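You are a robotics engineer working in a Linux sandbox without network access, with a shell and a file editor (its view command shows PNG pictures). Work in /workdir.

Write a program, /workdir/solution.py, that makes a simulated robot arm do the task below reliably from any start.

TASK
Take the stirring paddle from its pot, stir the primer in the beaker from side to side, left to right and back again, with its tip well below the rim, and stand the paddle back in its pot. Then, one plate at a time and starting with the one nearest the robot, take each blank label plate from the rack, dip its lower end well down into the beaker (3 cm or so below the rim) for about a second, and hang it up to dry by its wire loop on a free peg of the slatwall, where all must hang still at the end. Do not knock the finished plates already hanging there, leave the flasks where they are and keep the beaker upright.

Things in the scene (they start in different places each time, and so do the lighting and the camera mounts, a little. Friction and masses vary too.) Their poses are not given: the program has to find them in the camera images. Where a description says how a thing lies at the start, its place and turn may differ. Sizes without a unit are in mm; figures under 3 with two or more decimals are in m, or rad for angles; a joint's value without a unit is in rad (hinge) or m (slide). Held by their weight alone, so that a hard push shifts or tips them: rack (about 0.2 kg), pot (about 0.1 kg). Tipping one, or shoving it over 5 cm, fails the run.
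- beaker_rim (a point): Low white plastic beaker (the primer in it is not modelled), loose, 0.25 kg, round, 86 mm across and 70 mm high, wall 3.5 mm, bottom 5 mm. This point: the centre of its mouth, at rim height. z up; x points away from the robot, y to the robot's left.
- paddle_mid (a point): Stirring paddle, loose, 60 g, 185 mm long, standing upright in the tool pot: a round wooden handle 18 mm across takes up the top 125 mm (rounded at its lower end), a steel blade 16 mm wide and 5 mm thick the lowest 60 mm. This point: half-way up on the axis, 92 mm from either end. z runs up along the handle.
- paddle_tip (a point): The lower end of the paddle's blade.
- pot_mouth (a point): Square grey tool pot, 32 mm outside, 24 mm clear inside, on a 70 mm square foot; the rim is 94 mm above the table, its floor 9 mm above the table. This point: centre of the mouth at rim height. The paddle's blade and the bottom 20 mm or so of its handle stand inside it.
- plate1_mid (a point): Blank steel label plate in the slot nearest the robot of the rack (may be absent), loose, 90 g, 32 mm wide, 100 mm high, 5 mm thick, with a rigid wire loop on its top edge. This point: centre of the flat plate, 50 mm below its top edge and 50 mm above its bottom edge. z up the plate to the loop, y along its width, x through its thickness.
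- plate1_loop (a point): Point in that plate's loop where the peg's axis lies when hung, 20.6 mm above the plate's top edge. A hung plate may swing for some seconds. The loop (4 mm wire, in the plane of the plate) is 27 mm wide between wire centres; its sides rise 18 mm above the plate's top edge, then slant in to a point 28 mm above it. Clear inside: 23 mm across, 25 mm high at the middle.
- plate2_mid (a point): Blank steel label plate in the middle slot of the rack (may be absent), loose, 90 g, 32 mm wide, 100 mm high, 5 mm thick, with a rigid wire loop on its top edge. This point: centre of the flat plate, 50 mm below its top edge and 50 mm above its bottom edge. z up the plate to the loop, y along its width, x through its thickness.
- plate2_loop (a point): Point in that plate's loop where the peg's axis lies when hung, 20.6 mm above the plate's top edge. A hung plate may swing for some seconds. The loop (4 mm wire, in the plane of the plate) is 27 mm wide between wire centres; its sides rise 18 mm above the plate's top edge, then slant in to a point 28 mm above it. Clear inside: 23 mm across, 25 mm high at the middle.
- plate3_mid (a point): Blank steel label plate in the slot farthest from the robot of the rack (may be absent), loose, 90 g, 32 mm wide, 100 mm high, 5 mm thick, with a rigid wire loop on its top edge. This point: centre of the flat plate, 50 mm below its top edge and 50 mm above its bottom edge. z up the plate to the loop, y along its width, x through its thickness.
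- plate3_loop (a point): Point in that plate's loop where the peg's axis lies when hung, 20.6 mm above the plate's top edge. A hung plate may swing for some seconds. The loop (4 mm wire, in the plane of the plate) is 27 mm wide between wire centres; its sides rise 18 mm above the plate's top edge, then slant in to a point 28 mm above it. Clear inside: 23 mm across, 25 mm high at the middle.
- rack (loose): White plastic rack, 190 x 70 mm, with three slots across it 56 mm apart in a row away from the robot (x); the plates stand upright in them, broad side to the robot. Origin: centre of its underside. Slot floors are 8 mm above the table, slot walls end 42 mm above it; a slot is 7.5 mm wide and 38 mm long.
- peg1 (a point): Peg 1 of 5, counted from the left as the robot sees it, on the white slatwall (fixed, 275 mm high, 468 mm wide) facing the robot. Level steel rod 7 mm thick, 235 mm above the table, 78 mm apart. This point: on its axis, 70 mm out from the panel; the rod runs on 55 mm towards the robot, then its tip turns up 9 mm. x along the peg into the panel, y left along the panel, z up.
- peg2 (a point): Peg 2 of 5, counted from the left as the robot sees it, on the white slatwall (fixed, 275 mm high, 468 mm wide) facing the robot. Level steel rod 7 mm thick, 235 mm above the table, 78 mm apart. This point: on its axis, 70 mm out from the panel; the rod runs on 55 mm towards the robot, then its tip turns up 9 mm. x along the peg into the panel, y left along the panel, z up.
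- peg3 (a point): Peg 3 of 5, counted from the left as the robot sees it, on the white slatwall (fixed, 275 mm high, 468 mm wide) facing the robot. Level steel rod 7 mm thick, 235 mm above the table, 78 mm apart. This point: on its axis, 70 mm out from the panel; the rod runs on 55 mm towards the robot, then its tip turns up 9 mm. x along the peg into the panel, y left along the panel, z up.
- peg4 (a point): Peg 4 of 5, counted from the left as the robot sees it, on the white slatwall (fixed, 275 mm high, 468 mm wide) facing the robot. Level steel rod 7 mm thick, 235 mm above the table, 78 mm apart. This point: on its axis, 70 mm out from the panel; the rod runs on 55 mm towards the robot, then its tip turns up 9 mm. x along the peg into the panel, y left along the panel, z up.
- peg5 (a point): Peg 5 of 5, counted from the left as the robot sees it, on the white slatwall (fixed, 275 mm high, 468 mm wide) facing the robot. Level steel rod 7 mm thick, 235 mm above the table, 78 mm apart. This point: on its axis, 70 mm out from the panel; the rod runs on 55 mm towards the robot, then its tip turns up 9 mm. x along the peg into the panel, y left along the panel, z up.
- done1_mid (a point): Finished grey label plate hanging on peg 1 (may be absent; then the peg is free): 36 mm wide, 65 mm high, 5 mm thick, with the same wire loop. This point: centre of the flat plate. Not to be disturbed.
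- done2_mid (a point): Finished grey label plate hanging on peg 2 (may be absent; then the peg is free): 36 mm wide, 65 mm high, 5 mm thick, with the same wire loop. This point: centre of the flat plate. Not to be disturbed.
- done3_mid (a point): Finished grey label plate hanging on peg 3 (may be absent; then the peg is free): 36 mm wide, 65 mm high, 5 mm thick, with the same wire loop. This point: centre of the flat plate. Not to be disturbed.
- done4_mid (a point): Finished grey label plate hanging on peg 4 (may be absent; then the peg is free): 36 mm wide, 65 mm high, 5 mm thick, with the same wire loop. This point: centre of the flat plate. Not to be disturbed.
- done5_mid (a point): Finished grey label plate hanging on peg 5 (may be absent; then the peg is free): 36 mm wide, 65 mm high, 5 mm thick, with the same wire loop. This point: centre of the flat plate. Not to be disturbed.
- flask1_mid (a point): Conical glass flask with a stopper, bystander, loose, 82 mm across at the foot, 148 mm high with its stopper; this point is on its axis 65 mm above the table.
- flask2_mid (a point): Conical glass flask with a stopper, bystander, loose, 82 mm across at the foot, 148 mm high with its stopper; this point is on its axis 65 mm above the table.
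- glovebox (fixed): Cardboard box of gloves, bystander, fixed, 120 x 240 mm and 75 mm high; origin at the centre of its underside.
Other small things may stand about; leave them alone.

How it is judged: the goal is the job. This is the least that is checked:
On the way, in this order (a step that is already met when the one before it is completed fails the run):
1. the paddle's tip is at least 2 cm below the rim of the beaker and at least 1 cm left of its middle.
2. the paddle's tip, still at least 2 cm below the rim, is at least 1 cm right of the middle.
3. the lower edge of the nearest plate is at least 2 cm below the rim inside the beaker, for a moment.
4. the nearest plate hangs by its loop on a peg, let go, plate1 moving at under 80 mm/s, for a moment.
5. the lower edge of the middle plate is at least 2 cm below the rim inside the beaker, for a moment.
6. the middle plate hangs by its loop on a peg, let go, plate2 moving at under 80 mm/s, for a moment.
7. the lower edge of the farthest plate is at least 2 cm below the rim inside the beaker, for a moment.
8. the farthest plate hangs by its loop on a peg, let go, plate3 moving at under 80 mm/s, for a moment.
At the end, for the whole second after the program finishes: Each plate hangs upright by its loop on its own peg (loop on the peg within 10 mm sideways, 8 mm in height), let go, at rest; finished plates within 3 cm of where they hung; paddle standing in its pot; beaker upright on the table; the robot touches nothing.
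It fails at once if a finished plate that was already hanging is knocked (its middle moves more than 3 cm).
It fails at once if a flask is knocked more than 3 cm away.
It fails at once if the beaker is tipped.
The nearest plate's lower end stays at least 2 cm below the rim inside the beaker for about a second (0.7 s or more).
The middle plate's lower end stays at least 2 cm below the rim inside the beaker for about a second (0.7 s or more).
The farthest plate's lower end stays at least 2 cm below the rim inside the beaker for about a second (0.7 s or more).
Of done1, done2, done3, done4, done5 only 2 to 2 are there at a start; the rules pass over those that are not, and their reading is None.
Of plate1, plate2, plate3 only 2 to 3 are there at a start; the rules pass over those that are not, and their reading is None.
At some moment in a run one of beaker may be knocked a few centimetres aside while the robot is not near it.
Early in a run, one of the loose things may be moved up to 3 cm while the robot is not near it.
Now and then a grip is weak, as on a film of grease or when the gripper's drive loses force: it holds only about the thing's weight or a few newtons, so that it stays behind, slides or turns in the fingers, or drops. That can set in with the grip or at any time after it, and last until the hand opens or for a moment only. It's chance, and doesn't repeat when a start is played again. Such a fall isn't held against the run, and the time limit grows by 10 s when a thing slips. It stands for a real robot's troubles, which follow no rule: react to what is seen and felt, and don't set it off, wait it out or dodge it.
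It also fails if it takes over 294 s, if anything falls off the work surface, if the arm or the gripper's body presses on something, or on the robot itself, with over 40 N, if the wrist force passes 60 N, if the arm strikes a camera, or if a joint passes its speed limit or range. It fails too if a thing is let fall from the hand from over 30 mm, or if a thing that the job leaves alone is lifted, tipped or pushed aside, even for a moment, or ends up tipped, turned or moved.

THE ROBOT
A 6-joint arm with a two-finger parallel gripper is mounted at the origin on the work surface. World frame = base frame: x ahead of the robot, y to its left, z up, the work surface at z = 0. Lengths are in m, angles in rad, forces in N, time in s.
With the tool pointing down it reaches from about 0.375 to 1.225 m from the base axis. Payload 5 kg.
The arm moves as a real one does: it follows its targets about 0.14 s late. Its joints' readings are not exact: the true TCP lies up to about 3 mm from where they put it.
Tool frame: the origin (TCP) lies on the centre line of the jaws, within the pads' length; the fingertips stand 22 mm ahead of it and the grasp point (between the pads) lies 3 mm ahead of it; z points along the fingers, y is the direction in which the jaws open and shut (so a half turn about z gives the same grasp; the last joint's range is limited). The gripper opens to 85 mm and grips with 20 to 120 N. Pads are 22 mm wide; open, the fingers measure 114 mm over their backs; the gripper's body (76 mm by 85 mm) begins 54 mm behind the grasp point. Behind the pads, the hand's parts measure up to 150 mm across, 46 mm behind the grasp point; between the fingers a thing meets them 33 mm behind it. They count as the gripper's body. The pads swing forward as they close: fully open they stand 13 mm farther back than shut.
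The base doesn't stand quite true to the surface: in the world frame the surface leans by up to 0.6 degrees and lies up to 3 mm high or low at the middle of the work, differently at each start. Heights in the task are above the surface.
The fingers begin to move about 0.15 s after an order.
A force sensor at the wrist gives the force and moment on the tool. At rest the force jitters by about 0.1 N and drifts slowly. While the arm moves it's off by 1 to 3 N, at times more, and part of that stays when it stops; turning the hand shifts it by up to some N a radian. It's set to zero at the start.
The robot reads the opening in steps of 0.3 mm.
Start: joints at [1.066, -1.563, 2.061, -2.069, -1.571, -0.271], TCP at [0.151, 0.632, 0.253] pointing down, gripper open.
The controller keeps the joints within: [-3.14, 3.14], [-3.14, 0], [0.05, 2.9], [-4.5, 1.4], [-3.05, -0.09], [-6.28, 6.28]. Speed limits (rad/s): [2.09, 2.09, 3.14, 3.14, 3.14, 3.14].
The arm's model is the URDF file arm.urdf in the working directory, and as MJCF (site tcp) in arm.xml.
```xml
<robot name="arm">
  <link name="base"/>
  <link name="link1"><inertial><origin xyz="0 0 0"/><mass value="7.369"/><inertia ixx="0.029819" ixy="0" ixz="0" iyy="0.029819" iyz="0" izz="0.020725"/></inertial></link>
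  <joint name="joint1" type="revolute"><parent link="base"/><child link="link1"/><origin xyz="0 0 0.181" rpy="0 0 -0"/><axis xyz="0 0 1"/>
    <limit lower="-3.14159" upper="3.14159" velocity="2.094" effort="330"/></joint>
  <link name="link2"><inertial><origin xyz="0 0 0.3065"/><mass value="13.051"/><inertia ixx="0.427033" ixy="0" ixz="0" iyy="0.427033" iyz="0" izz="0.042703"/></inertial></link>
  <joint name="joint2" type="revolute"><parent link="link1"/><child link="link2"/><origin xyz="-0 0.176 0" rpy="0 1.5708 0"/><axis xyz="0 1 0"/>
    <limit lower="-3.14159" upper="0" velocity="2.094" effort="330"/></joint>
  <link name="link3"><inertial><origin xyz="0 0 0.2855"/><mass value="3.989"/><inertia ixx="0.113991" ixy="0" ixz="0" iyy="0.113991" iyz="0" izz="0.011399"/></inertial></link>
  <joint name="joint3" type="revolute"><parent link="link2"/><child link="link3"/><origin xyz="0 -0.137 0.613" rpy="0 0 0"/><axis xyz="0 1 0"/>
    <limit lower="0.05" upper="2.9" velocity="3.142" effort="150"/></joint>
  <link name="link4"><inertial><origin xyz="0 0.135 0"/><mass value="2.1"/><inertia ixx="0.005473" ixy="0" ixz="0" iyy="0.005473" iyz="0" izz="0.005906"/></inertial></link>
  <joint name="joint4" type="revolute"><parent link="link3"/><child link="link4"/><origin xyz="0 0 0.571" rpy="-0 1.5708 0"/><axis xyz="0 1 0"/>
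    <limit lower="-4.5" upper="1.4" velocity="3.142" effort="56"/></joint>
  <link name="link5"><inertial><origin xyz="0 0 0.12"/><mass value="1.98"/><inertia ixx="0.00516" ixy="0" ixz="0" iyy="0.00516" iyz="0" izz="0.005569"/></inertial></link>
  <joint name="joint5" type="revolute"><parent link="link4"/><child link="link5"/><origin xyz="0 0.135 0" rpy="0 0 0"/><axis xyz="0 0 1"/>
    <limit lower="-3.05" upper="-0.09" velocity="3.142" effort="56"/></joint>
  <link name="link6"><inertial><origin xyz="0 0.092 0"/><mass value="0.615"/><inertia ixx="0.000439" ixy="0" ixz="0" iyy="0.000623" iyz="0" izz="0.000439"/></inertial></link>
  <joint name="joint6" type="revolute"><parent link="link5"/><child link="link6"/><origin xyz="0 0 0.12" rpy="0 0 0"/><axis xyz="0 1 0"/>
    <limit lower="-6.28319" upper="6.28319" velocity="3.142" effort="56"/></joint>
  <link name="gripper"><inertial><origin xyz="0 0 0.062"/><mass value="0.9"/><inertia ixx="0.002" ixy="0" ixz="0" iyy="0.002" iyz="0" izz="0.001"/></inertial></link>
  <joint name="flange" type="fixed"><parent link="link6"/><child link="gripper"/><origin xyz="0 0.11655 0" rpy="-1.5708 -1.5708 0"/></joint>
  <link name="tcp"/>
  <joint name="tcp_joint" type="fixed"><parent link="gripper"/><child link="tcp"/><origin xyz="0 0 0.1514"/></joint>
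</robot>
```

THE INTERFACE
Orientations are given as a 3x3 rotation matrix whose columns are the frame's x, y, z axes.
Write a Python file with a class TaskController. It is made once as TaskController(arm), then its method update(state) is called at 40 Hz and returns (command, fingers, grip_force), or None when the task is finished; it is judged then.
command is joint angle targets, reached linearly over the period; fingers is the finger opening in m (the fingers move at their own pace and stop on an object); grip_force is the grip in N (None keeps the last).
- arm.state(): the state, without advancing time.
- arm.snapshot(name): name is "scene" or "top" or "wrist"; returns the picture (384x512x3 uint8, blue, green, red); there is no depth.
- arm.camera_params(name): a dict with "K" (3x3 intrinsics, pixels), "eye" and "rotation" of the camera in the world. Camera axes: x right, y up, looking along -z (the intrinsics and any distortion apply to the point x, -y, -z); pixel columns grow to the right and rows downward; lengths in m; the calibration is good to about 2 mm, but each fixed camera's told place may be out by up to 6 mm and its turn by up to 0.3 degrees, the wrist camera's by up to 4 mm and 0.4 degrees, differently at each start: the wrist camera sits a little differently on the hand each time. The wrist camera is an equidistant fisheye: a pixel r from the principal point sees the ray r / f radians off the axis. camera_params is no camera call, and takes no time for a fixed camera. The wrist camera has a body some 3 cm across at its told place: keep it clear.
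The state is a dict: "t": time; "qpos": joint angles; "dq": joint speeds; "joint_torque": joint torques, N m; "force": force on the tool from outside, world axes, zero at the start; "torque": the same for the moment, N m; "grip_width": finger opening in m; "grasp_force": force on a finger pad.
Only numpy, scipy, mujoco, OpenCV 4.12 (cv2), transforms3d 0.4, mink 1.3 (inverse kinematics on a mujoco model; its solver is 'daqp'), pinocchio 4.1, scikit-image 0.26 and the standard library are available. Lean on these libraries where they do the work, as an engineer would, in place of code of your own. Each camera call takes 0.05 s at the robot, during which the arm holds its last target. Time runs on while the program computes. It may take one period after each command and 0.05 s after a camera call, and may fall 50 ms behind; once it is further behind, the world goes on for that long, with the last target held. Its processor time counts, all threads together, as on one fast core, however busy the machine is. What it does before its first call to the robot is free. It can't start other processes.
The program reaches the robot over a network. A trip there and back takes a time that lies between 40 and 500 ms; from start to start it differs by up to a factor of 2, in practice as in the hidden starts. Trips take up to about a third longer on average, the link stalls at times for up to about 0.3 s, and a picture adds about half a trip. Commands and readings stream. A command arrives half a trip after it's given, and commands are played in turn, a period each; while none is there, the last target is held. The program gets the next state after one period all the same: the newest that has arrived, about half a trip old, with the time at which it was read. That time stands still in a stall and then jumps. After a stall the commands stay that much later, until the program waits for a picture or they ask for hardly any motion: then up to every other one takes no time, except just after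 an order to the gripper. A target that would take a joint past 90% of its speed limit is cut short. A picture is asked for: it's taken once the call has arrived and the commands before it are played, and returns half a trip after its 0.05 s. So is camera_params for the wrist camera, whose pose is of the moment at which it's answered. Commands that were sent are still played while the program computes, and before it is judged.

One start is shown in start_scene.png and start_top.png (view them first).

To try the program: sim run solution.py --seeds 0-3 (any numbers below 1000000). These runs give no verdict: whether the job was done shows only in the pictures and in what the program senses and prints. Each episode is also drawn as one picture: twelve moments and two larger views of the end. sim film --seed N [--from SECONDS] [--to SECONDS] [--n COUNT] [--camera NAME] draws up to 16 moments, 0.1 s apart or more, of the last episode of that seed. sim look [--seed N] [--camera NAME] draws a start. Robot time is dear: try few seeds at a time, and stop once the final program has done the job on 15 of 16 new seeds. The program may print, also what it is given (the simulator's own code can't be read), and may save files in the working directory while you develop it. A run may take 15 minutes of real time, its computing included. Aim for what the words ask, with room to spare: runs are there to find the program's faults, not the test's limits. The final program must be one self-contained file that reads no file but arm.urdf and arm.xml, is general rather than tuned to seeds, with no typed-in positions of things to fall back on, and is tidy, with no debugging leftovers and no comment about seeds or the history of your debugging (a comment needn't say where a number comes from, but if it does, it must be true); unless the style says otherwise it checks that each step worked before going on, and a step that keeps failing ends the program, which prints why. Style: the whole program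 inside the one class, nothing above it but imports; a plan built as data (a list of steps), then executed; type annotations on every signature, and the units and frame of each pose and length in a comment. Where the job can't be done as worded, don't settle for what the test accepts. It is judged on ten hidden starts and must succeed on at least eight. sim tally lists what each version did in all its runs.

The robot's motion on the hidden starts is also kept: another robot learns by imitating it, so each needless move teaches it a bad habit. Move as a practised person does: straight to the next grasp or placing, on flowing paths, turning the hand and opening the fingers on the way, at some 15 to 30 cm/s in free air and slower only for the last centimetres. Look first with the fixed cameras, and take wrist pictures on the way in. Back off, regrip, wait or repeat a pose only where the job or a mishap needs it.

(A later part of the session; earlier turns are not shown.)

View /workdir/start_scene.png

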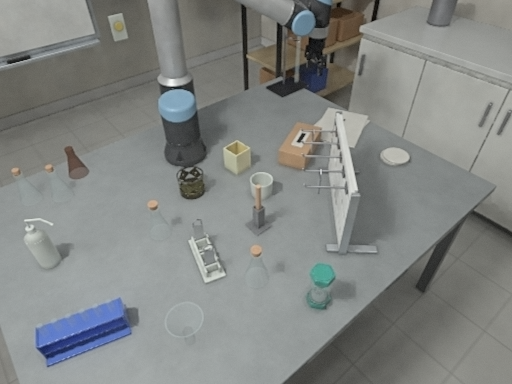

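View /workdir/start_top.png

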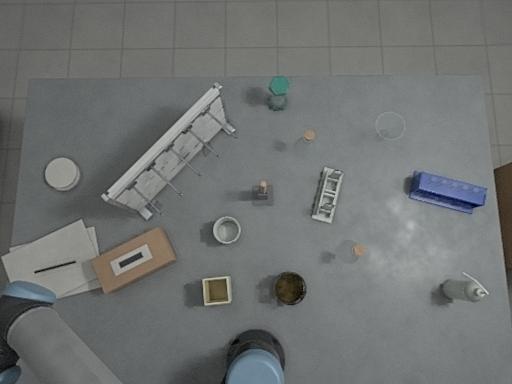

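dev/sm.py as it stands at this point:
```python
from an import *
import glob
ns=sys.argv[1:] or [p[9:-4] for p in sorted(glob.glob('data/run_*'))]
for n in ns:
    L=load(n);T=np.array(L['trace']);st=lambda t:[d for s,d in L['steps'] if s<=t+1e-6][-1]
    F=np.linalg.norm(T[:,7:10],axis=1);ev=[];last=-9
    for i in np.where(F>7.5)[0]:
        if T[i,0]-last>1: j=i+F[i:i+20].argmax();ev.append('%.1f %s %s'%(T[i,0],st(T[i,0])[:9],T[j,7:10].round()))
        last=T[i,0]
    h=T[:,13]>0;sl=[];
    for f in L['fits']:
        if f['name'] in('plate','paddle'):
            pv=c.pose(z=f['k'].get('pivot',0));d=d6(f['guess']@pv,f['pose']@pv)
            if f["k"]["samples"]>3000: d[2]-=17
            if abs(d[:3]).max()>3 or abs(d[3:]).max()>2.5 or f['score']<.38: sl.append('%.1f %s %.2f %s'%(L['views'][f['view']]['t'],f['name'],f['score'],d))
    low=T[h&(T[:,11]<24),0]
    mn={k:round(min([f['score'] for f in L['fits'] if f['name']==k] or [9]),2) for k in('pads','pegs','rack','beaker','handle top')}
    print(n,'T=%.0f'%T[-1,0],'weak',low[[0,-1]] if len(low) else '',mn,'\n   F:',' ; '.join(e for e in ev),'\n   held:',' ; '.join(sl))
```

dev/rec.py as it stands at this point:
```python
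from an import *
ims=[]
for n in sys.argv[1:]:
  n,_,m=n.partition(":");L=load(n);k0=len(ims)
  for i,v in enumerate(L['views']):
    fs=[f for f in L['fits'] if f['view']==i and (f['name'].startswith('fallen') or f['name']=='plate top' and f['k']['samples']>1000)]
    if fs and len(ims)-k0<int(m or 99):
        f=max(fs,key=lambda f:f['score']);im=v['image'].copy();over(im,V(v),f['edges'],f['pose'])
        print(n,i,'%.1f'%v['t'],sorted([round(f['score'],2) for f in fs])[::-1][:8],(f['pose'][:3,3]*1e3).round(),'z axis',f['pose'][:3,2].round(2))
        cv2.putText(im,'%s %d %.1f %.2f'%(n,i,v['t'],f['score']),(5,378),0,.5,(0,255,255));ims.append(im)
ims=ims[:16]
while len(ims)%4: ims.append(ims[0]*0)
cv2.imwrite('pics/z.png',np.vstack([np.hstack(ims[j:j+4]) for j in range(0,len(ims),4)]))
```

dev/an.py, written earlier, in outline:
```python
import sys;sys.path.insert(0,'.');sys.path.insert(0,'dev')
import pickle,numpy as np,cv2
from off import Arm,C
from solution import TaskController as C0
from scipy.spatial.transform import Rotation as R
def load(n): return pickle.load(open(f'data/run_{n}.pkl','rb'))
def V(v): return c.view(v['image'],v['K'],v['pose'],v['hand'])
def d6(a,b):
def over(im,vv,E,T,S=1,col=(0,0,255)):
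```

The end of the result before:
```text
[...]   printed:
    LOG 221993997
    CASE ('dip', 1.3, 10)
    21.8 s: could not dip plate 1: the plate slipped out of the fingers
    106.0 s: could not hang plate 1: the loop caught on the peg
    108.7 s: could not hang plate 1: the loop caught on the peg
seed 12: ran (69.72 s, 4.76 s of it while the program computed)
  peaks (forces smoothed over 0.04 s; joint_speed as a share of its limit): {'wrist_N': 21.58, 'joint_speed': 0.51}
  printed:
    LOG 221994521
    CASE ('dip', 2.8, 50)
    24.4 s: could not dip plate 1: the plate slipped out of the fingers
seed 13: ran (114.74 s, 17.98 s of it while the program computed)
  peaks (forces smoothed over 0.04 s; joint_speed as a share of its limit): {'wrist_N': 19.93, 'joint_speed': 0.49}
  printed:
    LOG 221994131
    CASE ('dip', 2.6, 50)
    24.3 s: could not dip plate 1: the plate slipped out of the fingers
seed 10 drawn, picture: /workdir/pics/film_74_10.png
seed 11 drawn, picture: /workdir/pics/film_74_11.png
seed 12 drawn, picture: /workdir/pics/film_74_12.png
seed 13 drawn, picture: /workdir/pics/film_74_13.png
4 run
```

```bash
cd /workdir; python dev/sm.py 221994433 221993997 221994521 221994131; python dev/rec.py 221994131 >/tmp/o; cat /tmp/o; cp pics/z.png pics/z2.png; python dev/an.py 221993997 95 117 | grep -v fallen;python - <<'E'
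import sys;sys.path.insert(0,'dev')
from an import *
np.set_printoptions(precision=1,suppress=True,linewidth=200)
L=load(221994433);T=np.array(L['trace'])
for r in T[(T[:,0]>36.5)&(T[:,0]<39)][::4]: print('%.2f'%r[0],r[[3,6]]*1e3,r[7:10],r[[10,12]]*1e3,round(r[11]))
E
```

View /workdir/pics/z.png

View /workdir/pics/z2.png

```text
221994433 T=111 weak [22.308 56.9  ] {'pads': 0.85, 'pegs': 0.34, 'rack': 0.76, 'beaker': 0.62, 'handle top': 0.86} 
   F: 37.8 take plat [-3. -1. 20.] ; 56.3 take plat [-2.  1. 15.] ; 71.2 take plat [-3.  1.  8.] ; 79.8 take plat [-1. -2. 39.] 
   held: 
221993997 T=115 weak [21.417 21.767] {'pads': 0.81, 'pegs': 0.21, 'rack': 0.54, 'beaker': 0.52, 'handle top': 0.87} 
   F: 36.0 take plat [-5.  4. 13.] ; 62.8 take plat [-1.  1. 11.] ; 105.4 hang plat [-6. -7. -9.] ; 108.1 hang plat [  2.   1. -16.] ; 112.9 hang plat [-5.  4.  9.] 
   held: 9.3 paddle 0.66 [ -3.7   0.  -39.2   1.2   5.6   0. ] ; 99.5 plate 0.44 [-2.5  0.  -3.6 -0.   2.2 -0. ] ; 99.5 plate 0.49 [-3.4  0.  -5.1 -0.9  2.1  0. ] ; 113.8 plate 0.50 [ 2.2  1.3  4.1 -1.2  3.   3.1]
221994521 T=68 weak [ 9.033 24.392] {'pads': 0.79, 'pegs': 0.31, 'rack': 0.74, 'beaker': 0.62, 'handle top': 0.87} 
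   F: 19.8 take plat [-1.  1.  9.] ; 36.2 take plat [-1.  7. 27.] ; 45.0 take plat [-2.  2. 13.] ; 66.3 hang plat [-6.  4. 12.] 
   held: 59.8 plate 0.62 [ -2.1   0.   -7.5  -1.  -11.7  -0. ] ; 67.3 plate 0.35 [ 1.4  0.2  1.3 -0.1  5.9 -3.4]
221994131 T=113 weak [22.742 24.258] {'pads': 0.8, 'pegs': 0.47, 'rack': 0.69, 'beaker': 0.58, 'handle top': 0.86} 
   F: 43.4 take plat [-0.  2.  9.] ; 65.1 take plat [-3.  2. 20.] ; 111.4 hang plat [-4.  2. 11.] 
   held: 9.2 paddle 0.70 [-3.8  0.  -3.5  0.3 -0.8 -0. ] ; 14.1 paddle 0.69 [-4.4  0.  -4.   0.3 -1.1  0. ]
221994131 9 26.1 [0.52, 0.49, 0.48, 0.48, 0.41, 0.29, 0.29, 0.28] [416. 136.  -1.] z axis [0.13 0.56 0.82]
221994131 10 27.2 [0.45, 0.45, 0.42, 0.39, 0.28, 0.27, 0.27, 0.25] [417. 134.   1.] z axis [0.12 0.58 0.8 ]
221994131 11 32.5 [0.64] [414. 127.   2.] z axis [0.11 0.62 0.78]
221994131 13 47.6 [0.52, 0.5, 0.47, 0.44, 0.43, 0.42, 0.4, 0.34] [396. 160.   2.] z axis [ 0.12 -0.05  0.99]
221994131 14 48.6 [0.53, 0.53, 0.51, 0.45, 0.43, 0.29, 0.28, 0.28] [411. 138.   2.] z axis [0.2  0.52 0.83]
221994131 15 54.1 [0.58] [401. 113.  12.] z axis [0.23 0.73 0.64]
221994131 17 69.5 [0.68, 0.66, 0.65, 0.59, 0.58, 0.57, 0.56, 0.53] [280. 317.  13.] z axis [ 0.86 -0.51  0.  ]
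221994131 18 70.6 [0.7, 0.7, 0.69, 0.59, 0.58, 0.54, 0.53, 0.5] [298. 307.  13.] z axis [ 0.86 -0.52 -0.  ]
221994131 19 75.2 [0.64, 0.64, 0.61, 0.61, 0.6, 0.59, 0.58, 0.57] [225. 349.  13.] z axis [ 0.88 -0.48  0.  ]
221994131 20 76.3 [0.58, 0.56, 0.56, 0.55, 0.5, 0.5, 0.49, 0.49] [313. 298.  12.] z axis [-0.86  0.51 -0.  ]
221994131 21 81.6 [0.42, 0.38, 0.34, 0.3, 0.25, 0.25, 0.24, 0.24] [445. 139.   3.] z axis [0.04 0.11 0.99]
221994131 22 82.6 [0.37, 0.36, 0.33, 0.31, 0.26, 0.25, 0.24, 0.23] [444. 143.   1.] z axis [ 0.1  -0.07  0.99]
221994131 23 85.8 [0.34, 0.33, 0.33, 0.3, 0.3, 0.3, 0.29, 0.29] [456. -42.  12.] z axis [0.18 0.98 0.  ]
221994131 24 86.9 [0.35, 0.34, 0.34, 0.34, 0.34, 0.33, 0.29, 0.27] [462.   7.  13.] z axis [0.11 0.99 0.  ]
221994131 25 91.2 [0.65, 0.64, 0.64, 0.62, 0.61, 0.61, 0.61, 0.59] [283. 317.  13.] z axis [ 0.85 -0.52  0.  ]
221994131 26 92.3 [0.71, 0.71, 0.68, 0.66, 0.6, 0.57, 0.56, 0.53] [469. 346.  12.] z axis [-0.47 -0.88  0.  ]
221994131 27 98.2 [0.54] [438. 134.   5.] z axis [0.07 0.14 0.99]
22 99.5 dip plate 1 plate 0.44 [-2.5  0.  -3.6 -0.   2.2 -0. ] [433.7 100.5 108.7]
22 99.5 dip plate 1 plate 0.49 [-3.4  0.  11.9 -0.9  2.1  0. ] [432.8 102.1 107.2]
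22 99.5 dip plate 1 beaker 0.81 [-5.5  2.2  1.5  0.   0.   0. ] [413.6  78.6  68.5]
23 104.6 hang plate 1 pegs 0.57 [ 0.1  2.7 -1.2 -0.1 -0.2  0.8] [595.7 266.5 231.4]
23 104.6 hang plate 1 plate 0.55 [-0.4  0.  -0.2 -0.   0.1  0. ] [572.3 148.5 127.9]
23 104.6 hang plate 1 plate 0.56 [-0.8  0.  16.  -0.6  0.   0. ] [572.8 147.4 127.1]
24 107.4 hang plate 1 pegs 0.6 [ 0.3  0.   0.1 -0.1 -0.1 -0.5] [595.9 266.6 231.5]
24 107.4 hang plate 1 plate 0.57 [-0.3  0.  -0.4  0.   0.2 -0. ] [525.8 212.3 126.1]
24 107.4 hang plate 1 plate 0.61 [-0.5  0.  16.  -0.9 -0.2 -0. ] [527.1 211.2 125.4]
25 110.1 hang plate 1 pegs 0.58 [-4.7 -1.3 -0.2 -0.   0.  -0. ] [592.9 262.8 231.3]
25 110.1 hang plate 1 plate 0.48 [ 0.1  0.   0.5  0.  -0.2  0. ] [572.9 151.6 127.4]
25 110.1 hang plate 1 plate 0.51 [-0.1  0.  17.4 -0.8 -0.5  0. ] [574.  150.6 127.4]
26 113.8 hang plate 1 plate 0.5 [ 2.2  1.3  4.1 -1.2  3.   3.1] [634.8 193.9 109.8]
36.52 [25.  24.6] [-0.4 -0.3  1.6] [45.9 46. ] 1
36.62 [24.9 24.6] [-0.7 -0.1  3.4] [46.1 46. ] 1
36.73 [24.7 24.6] [-1.3  0.1  5.6] [46.1 46. ] 3
36.82 [24.7 24.7] [-1.4  0.2  6.5] [46.1 46. ] 3
36.92 [24.7 24.8] [-1.5  0.2  6.2] [46.1 46. ] 3
37.02 [24.8 24.9] [-1.1  0.1  5. ] [46.1 46. ] 2
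37.12 [24.8 24.9] [-1.   0.   3.6] [46.1 46. ] 2
37.23 [24.9 25.2] [-0.8  0.   2.8] [46.1 46. ] 1
37.33 [24.9 27.4] [-0.6  0.   2.2] [46.1 46. ] 1
37.42 [25.4 27.6] [-0.2 -0.2  0.1] [45.9 46. ] 0
37.52 [26.8 27.6] [ 0.2 -0.1  0.5] [45.9  0. ] 0
37.62 [27.4 27.6] [-0.2 -0.3 -0. ] [45.9  0. ] 0
37.73 [27.6 27.6] [-0.2 -0.2 -0.5] [37.7  0. ] 0
37.83 [27.8 27.6] [-2.  -0.3 14.8] [26.2  0. ] 68
38.05 [27.9 27.6] [-2.1 -0.4 13.5] [25.4  0. ] 68
38.15 [27.9 27.9] [-2.1 -0.4 13.5] [25.4  0. ] 68
38.24 [28.  29.4] [-1.5 -0.7 11.8] [25.4  0. ] 68
38.35 [28.3 32.9] [ 0.  -0.2 -0.7] [24.8  0. ] 69
38.45 [29.9 38.9] [-0.4 -0.6 -0.6] [24.3  0. ] 69
38.55 [33.5 47.2] [-0.  -0.3 -0.5] [24.  0.] 69
38.65 [39.4 57.5] [-0.6 -0.1 -1.2] [24.  0.] 69
38.75 [47.5 66.1] [-0.7  0.6 -1.3] [18.3 46. ] 0
38.85 [57.4 66.6] [-1.2  0.2  1.5] [ 2.2 46. ] 0
38.94 [63.5 71.5] [-0.2  0.2  0.8] [ 0. 46.] 0
```

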